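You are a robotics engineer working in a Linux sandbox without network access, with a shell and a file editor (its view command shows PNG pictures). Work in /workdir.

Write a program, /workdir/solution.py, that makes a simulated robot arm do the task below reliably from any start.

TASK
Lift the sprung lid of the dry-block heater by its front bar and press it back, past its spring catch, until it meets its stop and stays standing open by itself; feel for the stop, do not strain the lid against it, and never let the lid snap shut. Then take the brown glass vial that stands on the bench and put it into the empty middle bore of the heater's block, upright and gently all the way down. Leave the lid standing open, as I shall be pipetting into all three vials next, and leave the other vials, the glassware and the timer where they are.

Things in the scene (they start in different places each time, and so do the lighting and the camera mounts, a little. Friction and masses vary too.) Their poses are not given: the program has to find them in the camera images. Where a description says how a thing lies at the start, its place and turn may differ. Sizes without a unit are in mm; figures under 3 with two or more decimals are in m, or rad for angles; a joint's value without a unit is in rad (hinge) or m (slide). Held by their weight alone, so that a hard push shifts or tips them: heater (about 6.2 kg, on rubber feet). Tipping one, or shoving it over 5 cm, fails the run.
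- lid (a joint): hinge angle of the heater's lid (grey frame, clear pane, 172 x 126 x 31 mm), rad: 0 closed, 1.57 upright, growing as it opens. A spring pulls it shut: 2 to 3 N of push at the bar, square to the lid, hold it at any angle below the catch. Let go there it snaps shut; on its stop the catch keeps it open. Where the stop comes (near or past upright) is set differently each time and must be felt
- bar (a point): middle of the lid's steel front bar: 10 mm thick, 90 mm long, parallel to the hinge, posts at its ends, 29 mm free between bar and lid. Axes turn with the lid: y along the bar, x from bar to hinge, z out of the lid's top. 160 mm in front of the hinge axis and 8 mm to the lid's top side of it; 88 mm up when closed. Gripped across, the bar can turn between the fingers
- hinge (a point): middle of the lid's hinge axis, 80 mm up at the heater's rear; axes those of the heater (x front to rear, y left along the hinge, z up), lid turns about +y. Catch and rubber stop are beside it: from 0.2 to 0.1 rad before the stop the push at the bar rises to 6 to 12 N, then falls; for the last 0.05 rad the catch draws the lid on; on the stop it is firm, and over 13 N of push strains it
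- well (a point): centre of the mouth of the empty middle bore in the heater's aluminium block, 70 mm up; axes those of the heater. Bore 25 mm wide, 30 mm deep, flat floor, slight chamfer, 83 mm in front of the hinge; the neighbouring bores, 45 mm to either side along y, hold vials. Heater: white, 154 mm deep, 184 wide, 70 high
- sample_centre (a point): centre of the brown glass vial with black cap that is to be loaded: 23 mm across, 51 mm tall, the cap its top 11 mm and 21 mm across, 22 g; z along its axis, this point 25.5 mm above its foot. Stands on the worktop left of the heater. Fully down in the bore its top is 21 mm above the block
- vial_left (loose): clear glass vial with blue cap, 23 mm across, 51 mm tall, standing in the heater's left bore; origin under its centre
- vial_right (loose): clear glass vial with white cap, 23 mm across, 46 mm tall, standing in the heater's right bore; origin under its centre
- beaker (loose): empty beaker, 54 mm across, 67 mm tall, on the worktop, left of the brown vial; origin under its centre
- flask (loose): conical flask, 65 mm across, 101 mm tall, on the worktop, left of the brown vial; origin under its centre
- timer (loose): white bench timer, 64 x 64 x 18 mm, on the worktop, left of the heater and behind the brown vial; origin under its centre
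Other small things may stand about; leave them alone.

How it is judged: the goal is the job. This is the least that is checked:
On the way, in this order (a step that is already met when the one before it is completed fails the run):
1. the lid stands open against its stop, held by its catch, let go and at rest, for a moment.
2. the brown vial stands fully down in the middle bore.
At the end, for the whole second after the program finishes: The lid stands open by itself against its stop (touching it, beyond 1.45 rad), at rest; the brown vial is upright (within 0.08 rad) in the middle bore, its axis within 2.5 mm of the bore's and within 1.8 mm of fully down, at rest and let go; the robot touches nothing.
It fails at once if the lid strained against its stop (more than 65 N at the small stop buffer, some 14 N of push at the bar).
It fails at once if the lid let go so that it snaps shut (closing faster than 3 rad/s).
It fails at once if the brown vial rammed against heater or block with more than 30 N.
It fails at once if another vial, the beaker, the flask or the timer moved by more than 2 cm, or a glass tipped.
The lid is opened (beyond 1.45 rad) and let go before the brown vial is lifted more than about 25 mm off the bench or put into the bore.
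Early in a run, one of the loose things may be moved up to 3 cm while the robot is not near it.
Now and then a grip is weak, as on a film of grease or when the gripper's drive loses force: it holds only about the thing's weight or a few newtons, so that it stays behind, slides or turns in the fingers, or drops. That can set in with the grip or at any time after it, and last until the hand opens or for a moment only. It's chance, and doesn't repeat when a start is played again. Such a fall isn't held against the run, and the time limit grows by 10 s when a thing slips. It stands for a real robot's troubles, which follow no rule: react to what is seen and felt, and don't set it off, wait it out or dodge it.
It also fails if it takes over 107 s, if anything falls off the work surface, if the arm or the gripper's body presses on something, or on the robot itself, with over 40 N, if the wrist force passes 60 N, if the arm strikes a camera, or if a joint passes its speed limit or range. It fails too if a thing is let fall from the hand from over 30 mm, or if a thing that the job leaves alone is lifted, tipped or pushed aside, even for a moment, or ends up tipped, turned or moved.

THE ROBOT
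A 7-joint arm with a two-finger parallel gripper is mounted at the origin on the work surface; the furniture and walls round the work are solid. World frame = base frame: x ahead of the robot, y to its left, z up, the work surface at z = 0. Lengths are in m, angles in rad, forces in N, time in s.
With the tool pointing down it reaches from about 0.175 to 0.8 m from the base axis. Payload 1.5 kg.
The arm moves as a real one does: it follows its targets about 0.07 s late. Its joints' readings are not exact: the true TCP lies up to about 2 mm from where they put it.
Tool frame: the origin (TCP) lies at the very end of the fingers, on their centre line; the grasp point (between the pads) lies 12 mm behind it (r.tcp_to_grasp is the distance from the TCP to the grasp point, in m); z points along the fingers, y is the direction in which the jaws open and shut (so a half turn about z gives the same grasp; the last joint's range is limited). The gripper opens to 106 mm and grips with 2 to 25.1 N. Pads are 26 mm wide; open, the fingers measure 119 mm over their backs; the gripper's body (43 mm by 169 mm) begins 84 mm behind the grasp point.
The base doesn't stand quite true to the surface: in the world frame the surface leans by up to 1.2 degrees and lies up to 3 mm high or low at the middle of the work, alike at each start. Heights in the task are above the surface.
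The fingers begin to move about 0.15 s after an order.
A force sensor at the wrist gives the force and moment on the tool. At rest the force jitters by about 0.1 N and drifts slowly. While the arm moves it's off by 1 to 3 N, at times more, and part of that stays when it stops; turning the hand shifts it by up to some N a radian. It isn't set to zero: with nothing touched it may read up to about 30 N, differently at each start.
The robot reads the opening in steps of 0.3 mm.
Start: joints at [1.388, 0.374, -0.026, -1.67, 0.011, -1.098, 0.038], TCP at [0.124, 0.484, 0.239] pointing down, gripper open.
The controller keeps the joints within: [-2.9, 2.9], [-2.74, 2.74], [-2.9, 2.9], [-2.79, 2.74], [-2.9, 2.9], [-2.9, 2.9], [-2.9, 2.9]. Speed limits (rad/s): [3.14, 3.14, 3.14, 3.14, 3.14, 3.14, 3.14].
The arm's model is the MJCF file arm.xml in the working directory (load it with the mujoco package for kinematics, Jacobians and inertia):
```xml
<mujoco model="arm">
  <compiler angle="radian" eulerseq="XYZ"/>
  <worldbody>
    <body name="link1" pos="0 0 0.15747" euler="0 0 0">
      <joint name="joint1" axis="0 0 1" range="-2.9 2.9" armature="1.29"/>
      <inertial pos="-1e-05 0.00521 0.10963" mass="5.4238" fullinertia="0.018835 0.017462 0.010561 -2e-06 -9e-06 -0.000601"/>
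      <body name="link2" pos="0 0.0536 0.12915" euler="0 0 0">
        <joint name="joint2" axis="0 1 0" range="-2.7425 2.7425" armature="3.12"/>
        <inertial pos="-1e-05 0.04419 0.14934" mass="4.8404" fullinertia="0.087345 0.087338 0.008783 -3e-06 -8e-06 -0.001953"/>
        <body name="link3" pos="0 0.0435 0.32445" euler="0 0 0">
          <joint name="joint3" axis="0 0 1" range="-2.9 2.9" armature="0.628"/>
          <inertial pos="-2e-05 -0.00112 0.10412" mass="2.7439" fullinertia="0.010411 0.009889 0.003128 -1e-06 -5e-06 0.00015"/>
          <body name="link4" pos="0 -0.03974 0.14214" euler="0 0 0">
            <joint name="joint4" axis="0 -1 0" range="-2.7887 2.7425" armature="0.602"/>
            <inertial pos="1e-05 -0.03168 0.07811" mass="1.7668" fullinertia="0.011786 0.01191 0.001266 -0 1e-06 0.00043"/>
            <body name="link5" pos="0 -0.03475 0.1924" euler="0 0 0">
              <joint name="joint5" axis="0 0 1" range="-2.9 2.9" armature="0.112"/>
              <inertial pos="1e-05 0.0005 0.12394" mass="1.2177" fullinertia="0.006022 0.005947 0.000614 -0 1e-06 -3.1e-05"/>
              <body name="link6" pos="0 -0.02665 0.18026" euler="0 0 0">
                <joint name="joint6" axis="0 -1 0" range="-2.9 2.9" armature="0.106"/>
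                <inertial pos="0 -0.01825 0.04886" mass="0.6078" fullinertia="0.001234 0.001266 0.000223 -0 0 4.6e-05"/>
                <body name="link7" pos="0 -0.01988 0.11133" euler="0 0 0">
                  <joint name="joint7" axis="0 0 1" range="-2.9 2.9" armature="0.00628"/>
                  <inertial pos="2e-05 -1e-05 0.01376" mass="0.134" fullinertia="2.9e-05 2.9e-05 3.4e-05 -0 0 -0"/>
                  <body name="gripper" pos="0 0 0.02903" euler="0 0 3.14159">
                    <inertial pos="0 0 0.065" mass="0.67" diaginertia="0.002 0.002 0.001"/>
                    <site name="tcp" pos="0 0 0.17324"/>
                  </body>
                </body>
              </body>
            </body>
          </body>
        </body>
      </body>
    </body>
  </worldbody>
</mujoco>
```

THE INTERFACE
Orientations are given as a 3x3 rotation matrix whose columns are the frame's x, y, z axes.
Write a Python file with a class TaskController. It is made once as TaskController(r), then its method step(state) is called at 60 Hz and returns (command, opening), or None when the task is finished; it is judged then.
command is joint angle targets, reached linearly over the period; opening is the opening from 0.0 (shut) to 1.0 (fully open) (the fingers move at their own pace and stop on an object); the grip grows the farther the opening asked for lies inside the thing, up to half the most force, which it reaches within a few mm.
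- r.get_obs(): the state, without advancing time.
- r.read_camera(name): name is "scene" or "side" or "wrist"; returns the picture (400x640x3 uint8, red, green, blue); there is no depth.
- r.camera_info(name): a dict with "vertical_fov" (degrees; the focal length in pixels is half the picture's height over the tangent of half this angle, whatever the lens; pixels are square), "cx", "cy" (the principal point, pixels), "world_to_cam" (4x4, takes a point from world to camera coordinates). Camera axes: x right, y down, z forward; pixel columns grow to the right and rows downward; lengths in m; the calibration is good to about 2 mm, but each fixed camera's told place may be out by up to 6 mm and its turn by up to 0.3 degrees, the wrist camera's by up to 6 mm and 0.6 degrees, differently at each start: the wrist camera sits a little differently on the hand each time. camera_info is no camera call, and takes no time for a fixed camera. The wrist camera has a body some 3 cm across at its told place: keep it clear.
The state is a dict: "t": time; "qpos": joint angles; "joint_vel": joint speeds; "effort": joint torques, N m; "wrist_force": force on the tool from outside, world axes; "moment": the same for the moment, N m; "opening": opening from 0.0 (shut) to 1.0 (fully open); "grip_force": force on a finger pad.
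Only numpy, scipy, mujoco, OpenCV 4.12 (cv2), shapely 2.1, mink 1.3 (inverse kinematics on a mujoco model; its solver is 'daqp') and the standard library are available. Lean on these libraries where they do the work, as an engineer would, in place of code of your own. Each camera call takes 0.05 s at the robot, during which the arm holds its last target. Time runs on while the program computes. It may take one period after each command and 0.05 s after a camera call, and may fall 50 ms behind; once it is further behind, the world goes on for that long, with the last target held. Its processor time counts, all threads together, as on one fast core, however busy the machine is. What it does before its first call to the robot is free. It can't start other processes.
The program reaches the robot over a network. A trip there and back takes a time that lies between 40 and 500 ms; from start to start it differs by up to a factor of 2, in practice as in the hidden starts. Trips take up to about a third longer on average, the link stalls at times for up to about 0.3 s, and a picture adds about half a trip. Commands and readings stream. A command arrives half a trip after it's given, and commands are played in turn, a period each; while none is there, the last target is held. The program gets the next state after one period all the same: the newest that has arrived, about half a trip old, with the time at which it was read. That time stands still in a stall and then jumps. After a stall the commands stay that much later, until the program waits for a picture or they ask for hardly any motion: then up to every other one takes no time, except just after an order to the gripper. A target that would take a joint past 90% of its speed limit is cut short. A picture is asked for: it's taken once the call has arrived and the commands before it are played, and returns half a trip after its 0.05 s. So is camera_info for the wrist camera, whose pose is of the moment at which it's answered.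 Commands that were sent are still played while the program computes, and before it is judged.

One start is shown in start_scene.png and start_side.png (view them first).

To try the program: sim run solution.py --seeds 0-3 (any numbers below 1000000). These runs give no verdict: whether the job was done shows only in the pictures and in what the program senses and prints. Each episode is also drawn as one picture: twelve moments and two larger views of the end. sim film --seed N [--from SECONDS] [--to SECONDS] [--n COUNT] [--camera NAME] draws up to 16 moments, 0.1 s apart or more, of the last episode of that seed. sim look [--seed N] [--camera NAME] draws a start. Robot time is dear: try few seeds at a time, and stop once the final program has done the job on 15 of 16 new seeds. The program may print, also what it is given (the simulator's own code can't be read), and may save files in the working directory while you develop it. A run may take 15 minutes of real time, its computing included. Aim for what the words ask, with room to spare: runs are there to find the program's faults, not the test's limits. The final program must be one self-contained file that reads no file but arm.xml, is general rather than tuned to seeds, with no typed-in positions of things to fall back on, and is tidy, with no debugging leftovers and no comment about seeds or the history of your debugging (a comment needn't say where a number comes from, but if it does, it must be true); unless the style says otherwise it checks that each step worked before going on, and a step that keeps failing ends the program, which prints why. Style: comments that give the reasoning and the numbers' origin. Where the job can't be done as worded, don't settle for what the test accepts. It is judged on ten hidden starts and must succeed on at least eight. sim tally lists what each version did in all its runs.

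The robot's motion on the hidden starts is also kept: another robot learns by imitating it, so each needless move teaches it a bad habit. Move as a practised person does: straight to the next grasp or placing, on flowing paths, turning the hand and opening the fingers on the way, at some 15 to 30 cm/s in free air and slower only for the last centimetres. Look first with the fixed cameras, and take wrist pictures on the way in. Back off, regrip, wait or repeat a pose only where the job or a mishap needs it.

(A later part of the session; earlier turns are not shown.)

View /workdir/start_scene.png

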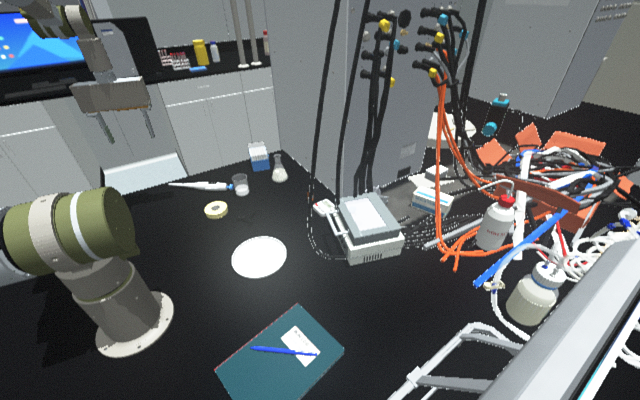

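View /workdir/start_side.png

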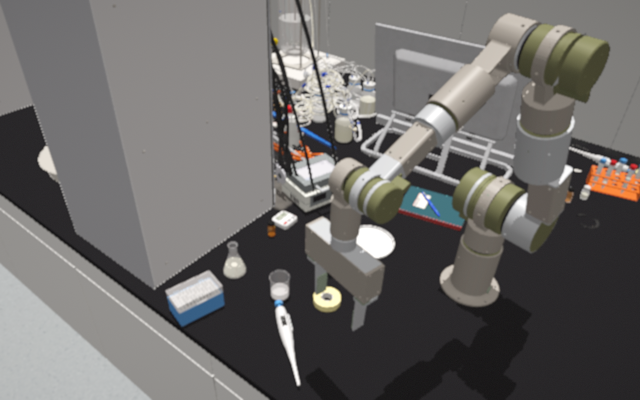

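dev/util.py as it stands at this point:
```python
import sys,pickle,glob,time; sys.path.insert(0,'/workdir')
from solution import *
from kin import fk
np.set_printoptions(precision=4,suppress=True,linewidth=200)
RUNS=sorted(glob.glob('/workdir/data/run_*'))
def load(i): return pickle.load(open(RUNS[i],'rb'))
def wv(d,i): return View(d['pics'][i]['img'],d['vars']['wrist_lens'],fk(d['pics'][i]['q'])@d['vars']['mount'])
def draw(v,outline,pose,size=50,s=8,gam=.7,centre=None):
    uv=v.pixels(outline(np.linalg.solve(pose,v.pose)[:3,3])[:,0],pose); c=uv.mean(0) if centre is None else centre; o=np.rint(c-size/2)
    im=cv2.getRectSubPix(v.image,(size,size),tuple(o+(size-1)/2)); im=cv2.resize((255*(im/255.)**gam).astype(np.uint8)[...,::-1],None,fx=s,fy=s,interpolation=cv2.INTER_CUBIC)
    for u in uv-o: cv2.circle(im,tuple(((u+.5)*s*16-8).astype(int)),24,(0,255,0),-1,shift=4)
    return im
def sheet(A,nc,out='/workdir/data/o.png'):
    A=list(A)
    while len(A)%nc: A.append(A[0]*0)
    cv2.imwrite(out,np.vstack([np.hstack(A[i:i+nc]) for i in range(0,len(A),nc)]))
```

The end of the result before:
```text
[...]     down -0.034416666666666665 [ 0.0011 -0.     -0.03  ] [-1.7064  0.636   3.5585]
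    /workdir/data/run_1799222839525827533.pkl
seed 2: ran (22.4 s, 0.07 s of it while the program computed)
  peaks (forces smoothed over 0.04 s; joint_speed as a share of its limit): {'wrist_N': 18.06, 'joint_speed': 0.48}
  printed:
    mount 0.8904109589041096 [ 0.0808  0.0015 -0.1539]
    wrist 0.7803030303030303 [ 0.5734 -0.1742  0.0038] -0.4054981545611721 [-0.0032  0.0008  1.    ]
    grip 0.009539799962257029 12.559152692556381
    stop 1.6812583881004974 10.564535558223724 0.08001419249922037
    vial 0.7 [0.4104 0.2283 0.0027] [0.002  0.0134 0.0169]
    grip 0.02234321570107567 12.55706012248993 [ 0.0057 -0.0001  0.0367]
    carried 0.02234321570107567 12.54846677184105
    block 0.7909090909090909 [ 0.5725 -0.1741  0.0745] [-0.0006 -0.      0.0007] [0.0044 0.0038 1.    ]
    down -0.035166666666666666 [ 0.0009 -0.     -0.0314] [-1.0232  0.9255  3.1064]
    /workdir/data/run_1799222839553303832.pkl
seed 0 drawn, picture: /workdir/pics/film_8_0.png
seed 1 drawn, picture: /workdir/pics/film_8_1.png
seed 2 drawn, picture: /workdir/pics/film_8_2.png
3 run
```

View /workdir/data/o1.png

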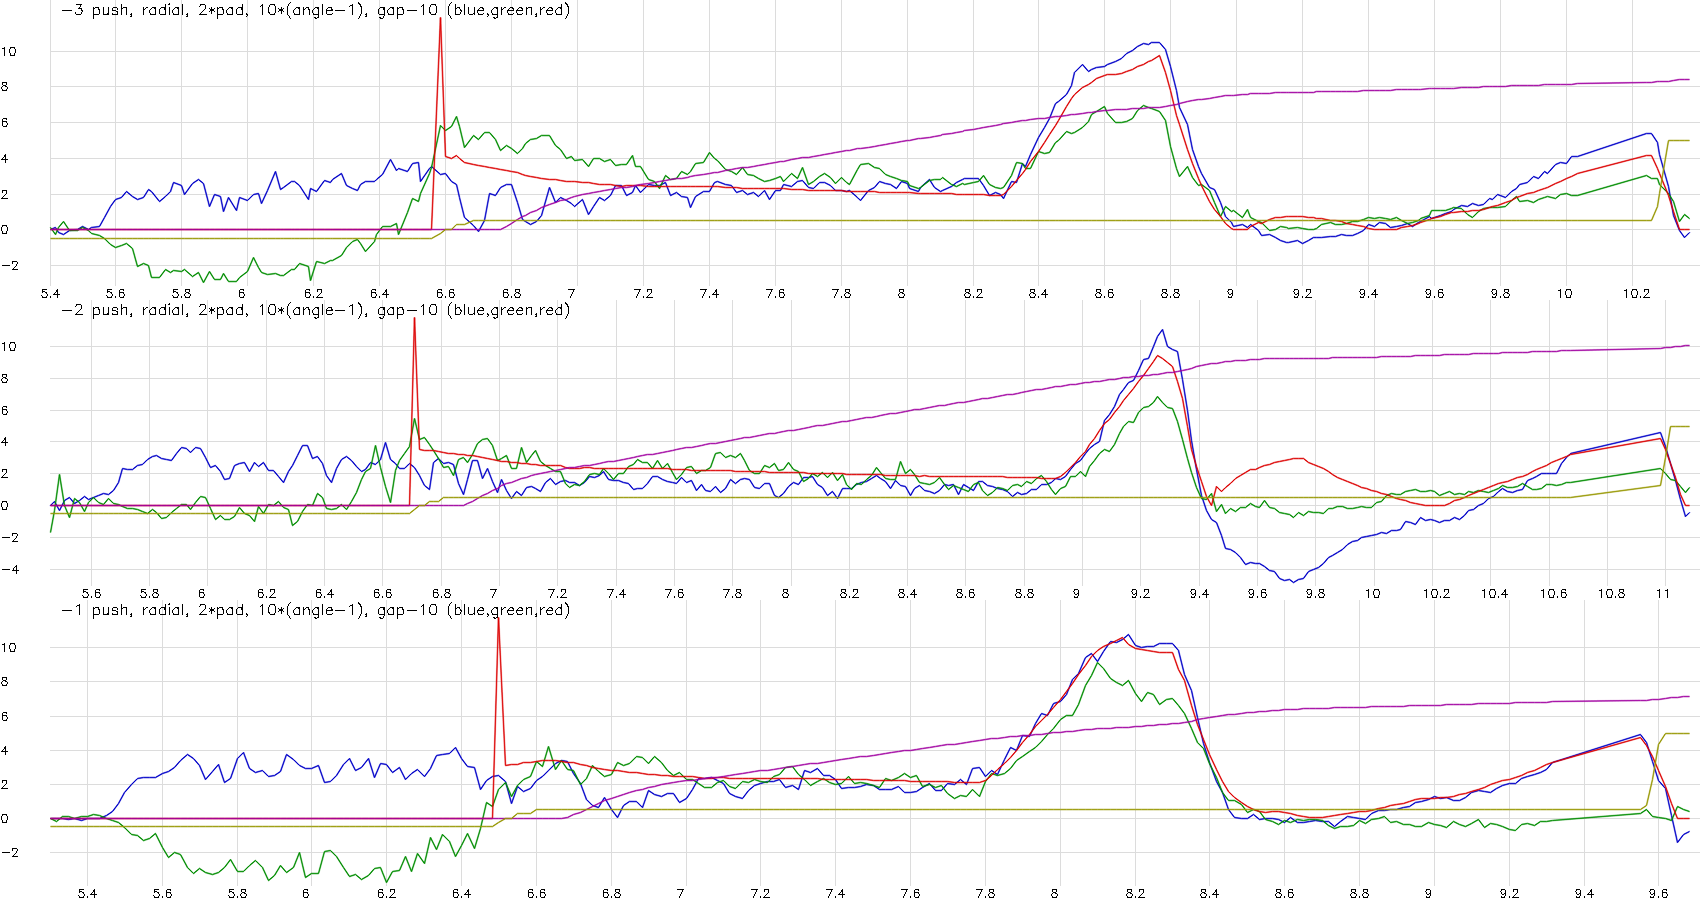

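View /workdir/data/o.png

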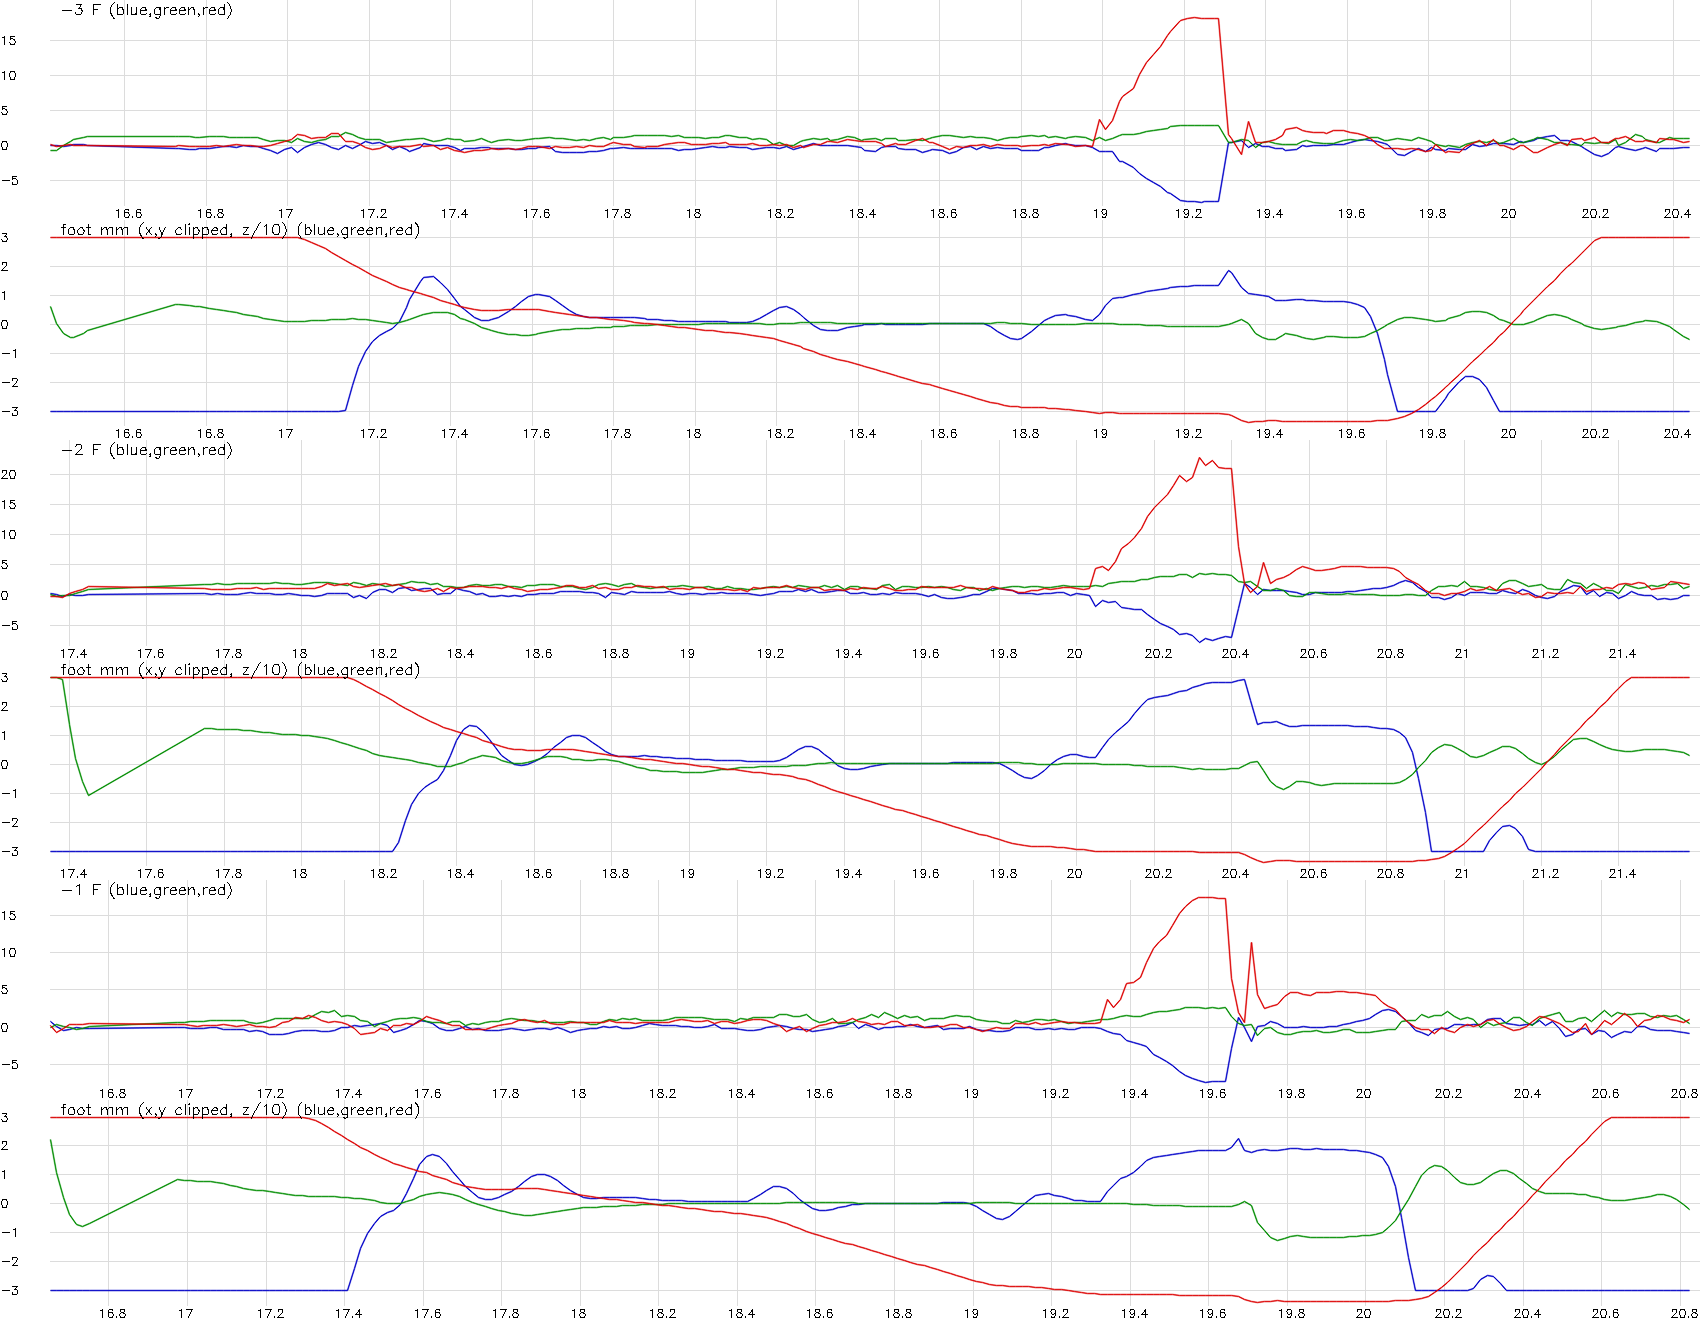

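```bash
cd /workdir/dev; cat > t3.py <<'E'
from util import *
def held_outline(eye): return np.concatenate([arc(.0115,.001,-1.2,1.2,12),arc(.0105,.051,0,6,30),arc(.0105,.04,-1,1,10)])
A=[];B=[]
for k in (-3,-2,-1):
    d=load(k); v=wv(d,-2); A.append(draw(v,held_outline,fk(d['pics'][-2]['q'])@d['vars']['held'],100,6,1)); v=wv(d,-1); B.append(draw(v,held_outline,d['vars']['well']@frame(-.03*Z),100,6,1))
sheet(A+B,3)
E
python t3.py
```

View /workdir/data/o.png

View /workdir/pics/film_8_1.png

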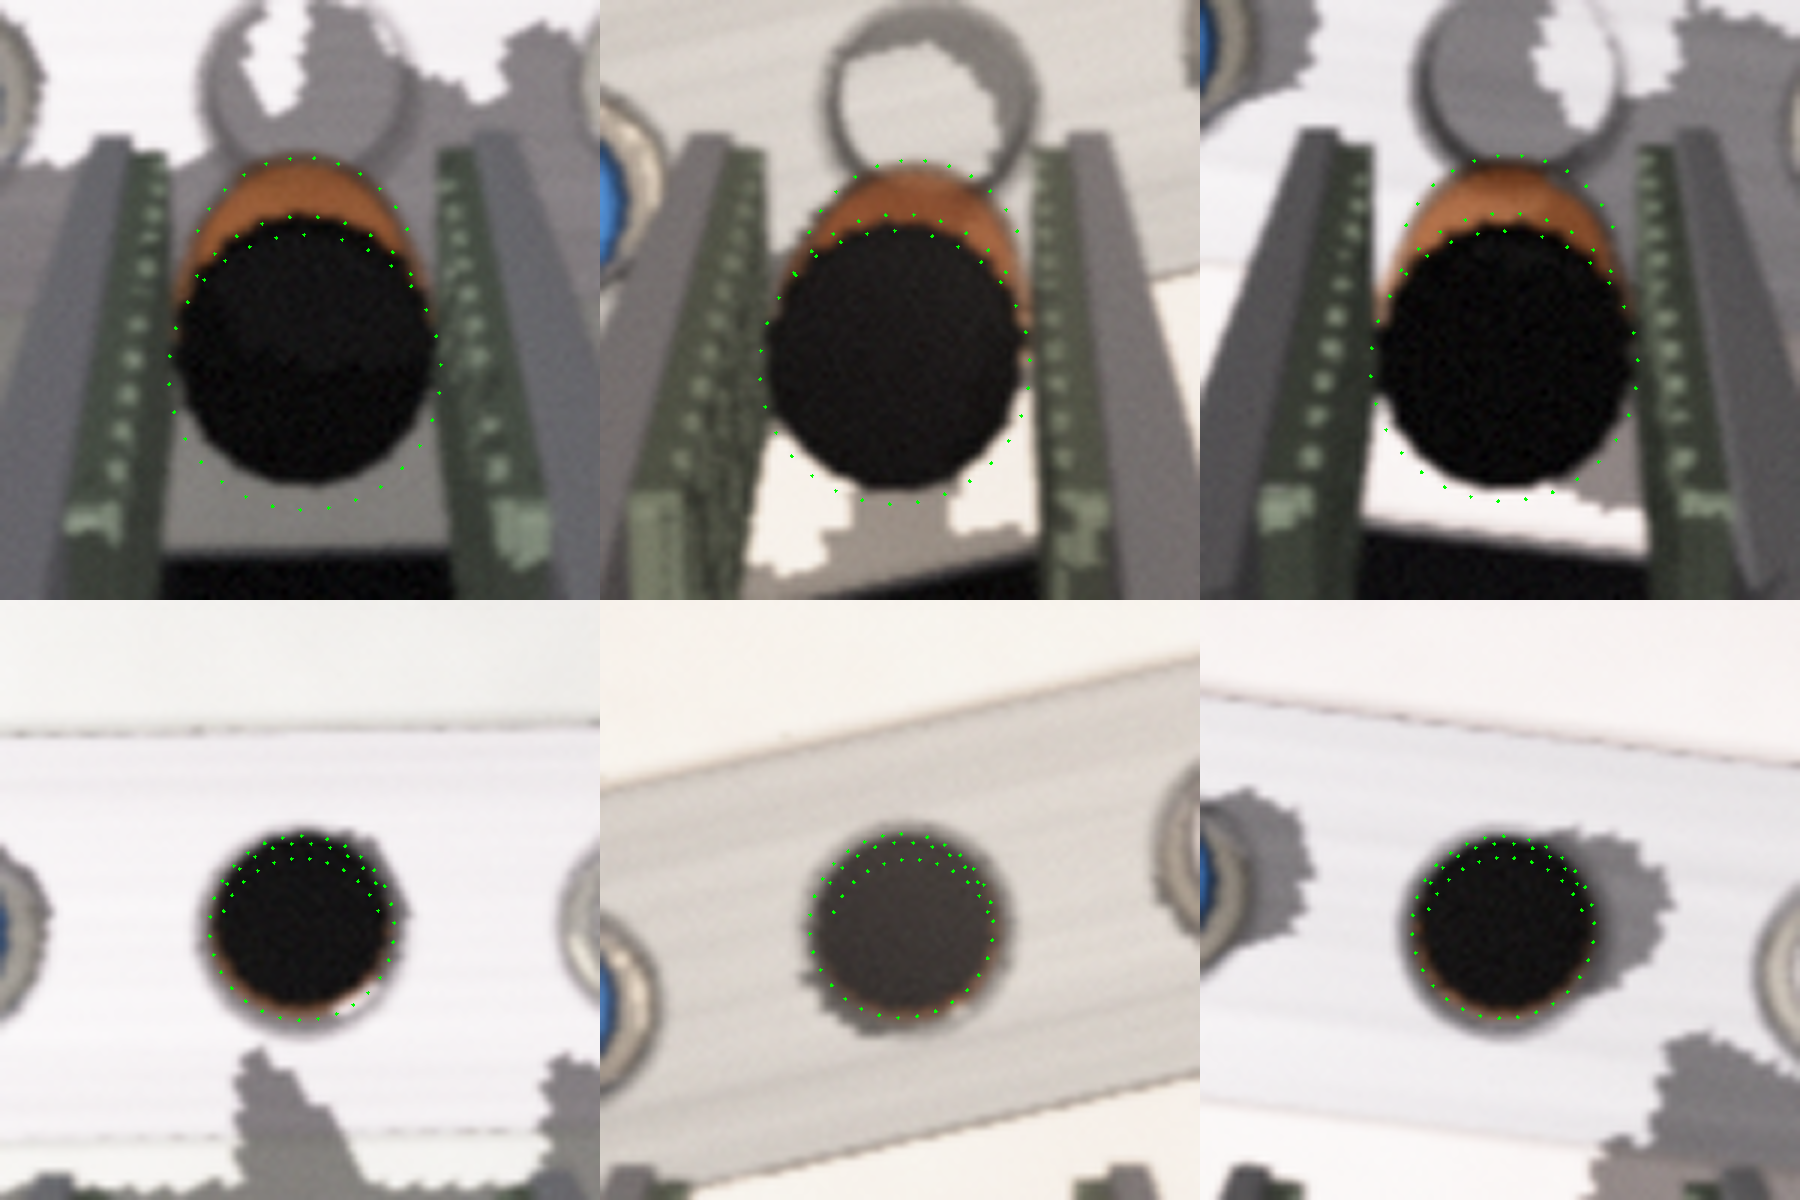

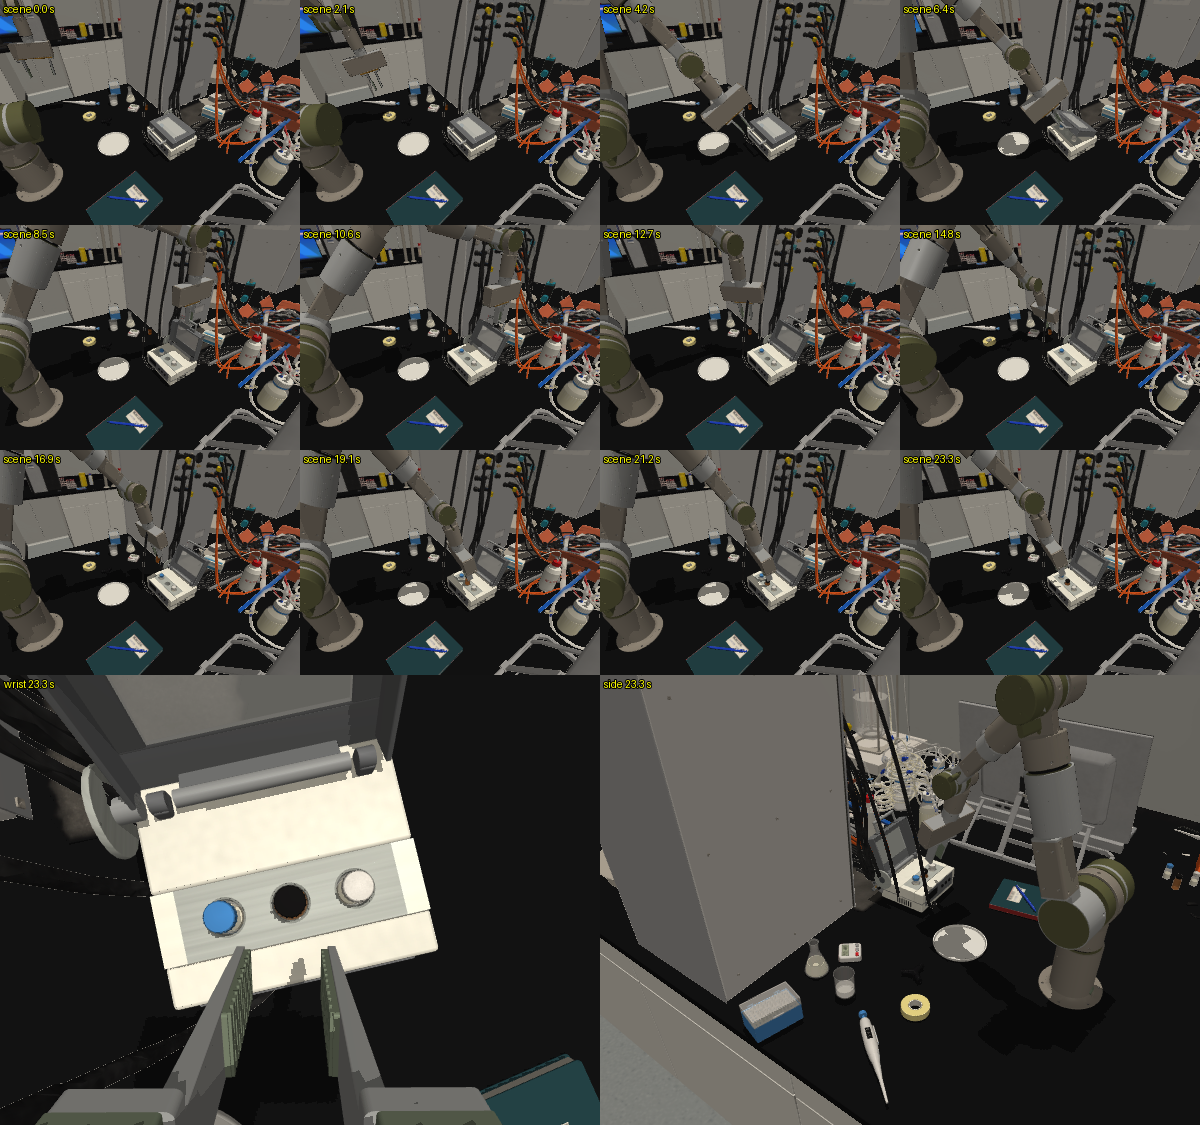

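```bash
cd /workdir/dev; cat > t4.py <<'E'
from util import *
def held_outline(eye):
    a=np.arctan2(eye[1],eye[0])
    return np.concatenate([arc(.0113,.002,a+1.1,a-1.1,12),arc(.0100,.0495,a+5.0,a+1.3,20),arc(.0100,.040,a+1.1,a-1.1,12)])
def cap(eye): return arc(.0100,.0495,6,0,24)
A=[]
for k in (-3,-2,-1):
    d=load(k); v=wv(d,-2); g=fk(d['pics'][-2]['q'])@d['vars']['held']@frame(.038*Z)
    o=lambda e: held_outline(e)-.038*Z
    p,s=fit_outline(v,o,g,[.003,.001,.001,.01,.05,1e-5],8,v.image[...,1:].mean(2,dtype=np.float32)); e=np.linalg.solve(g,p); print(s,e[:3,3]*1e3,e[:3,2]); A.append(draw(v,o,p,100,6,1))
    v=wv(d,-1); H,s=fit_outline(v,block_outline,d['vars']['heater'],[.003,.003,.002,.005,.005,.01],10); g=facing(apply(H,WELL))@frame(-.03*Z)
    p,s2=fit_outline(v,cap,g,[.003,.003,.001,1e-5,1e-5,1e-5],4); print('  final',s,s2,np.linalg.solve(g,p)[:3,3]*1e3,(g[:3,3]-d['vars']['well'][:3,3])*1e3)
d=load(-2); v=wv(d,-3); im=v.image[...,::-1].copy()
for x in (.64,.65,.66,.67):
    uv=v.pixels(np.array([[x,.1,.003],[x,.3,.003]])); cv2.line(im,tuple(uv[0].astype(int)),tuple(uv[1].astype(int)),(0,255,0))
A+=[cv2.resize(im[:300,100:400],(600,600))]
sheet(A,2)
L=d['log']; print(max((fk(l[0]['qpos'])@d['vars']['mount'])[0,3] for l in L if l[3].startswith(('pick','carry'))))
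E
python t4.py
```

View /workdir/data/o.png

```text
0.9545454545454546 [ 0.7383  0.0149 -0.7809] [-0.001  -0.0058  1.    ]
  final 0.8545454545454545 0.5833333333333334 [0.9677 0.5826 0.7698] [ -0.2924  -0.2074 -30.0782]
0.9318181818181818 [-0.0775  0.1553 -0.774 ] [-0.0021  0.001   1.    ]
  final 0.8454545454545455 0.3333333333333333 [0.2973 0.7244 0.4352] [  0.009   -0.6241 -29.863 ]
0.8863636363636364 [-0.3142 -0.0076 -1.1982] [-0.007  -0.0022  1.    ]
  final 0.8636363636363636 0.7083333333333334 [ 0.8314 -0.3717  1.3207] [ -0.2388  -0.0922 -30.1124]
0.648103993474336
```

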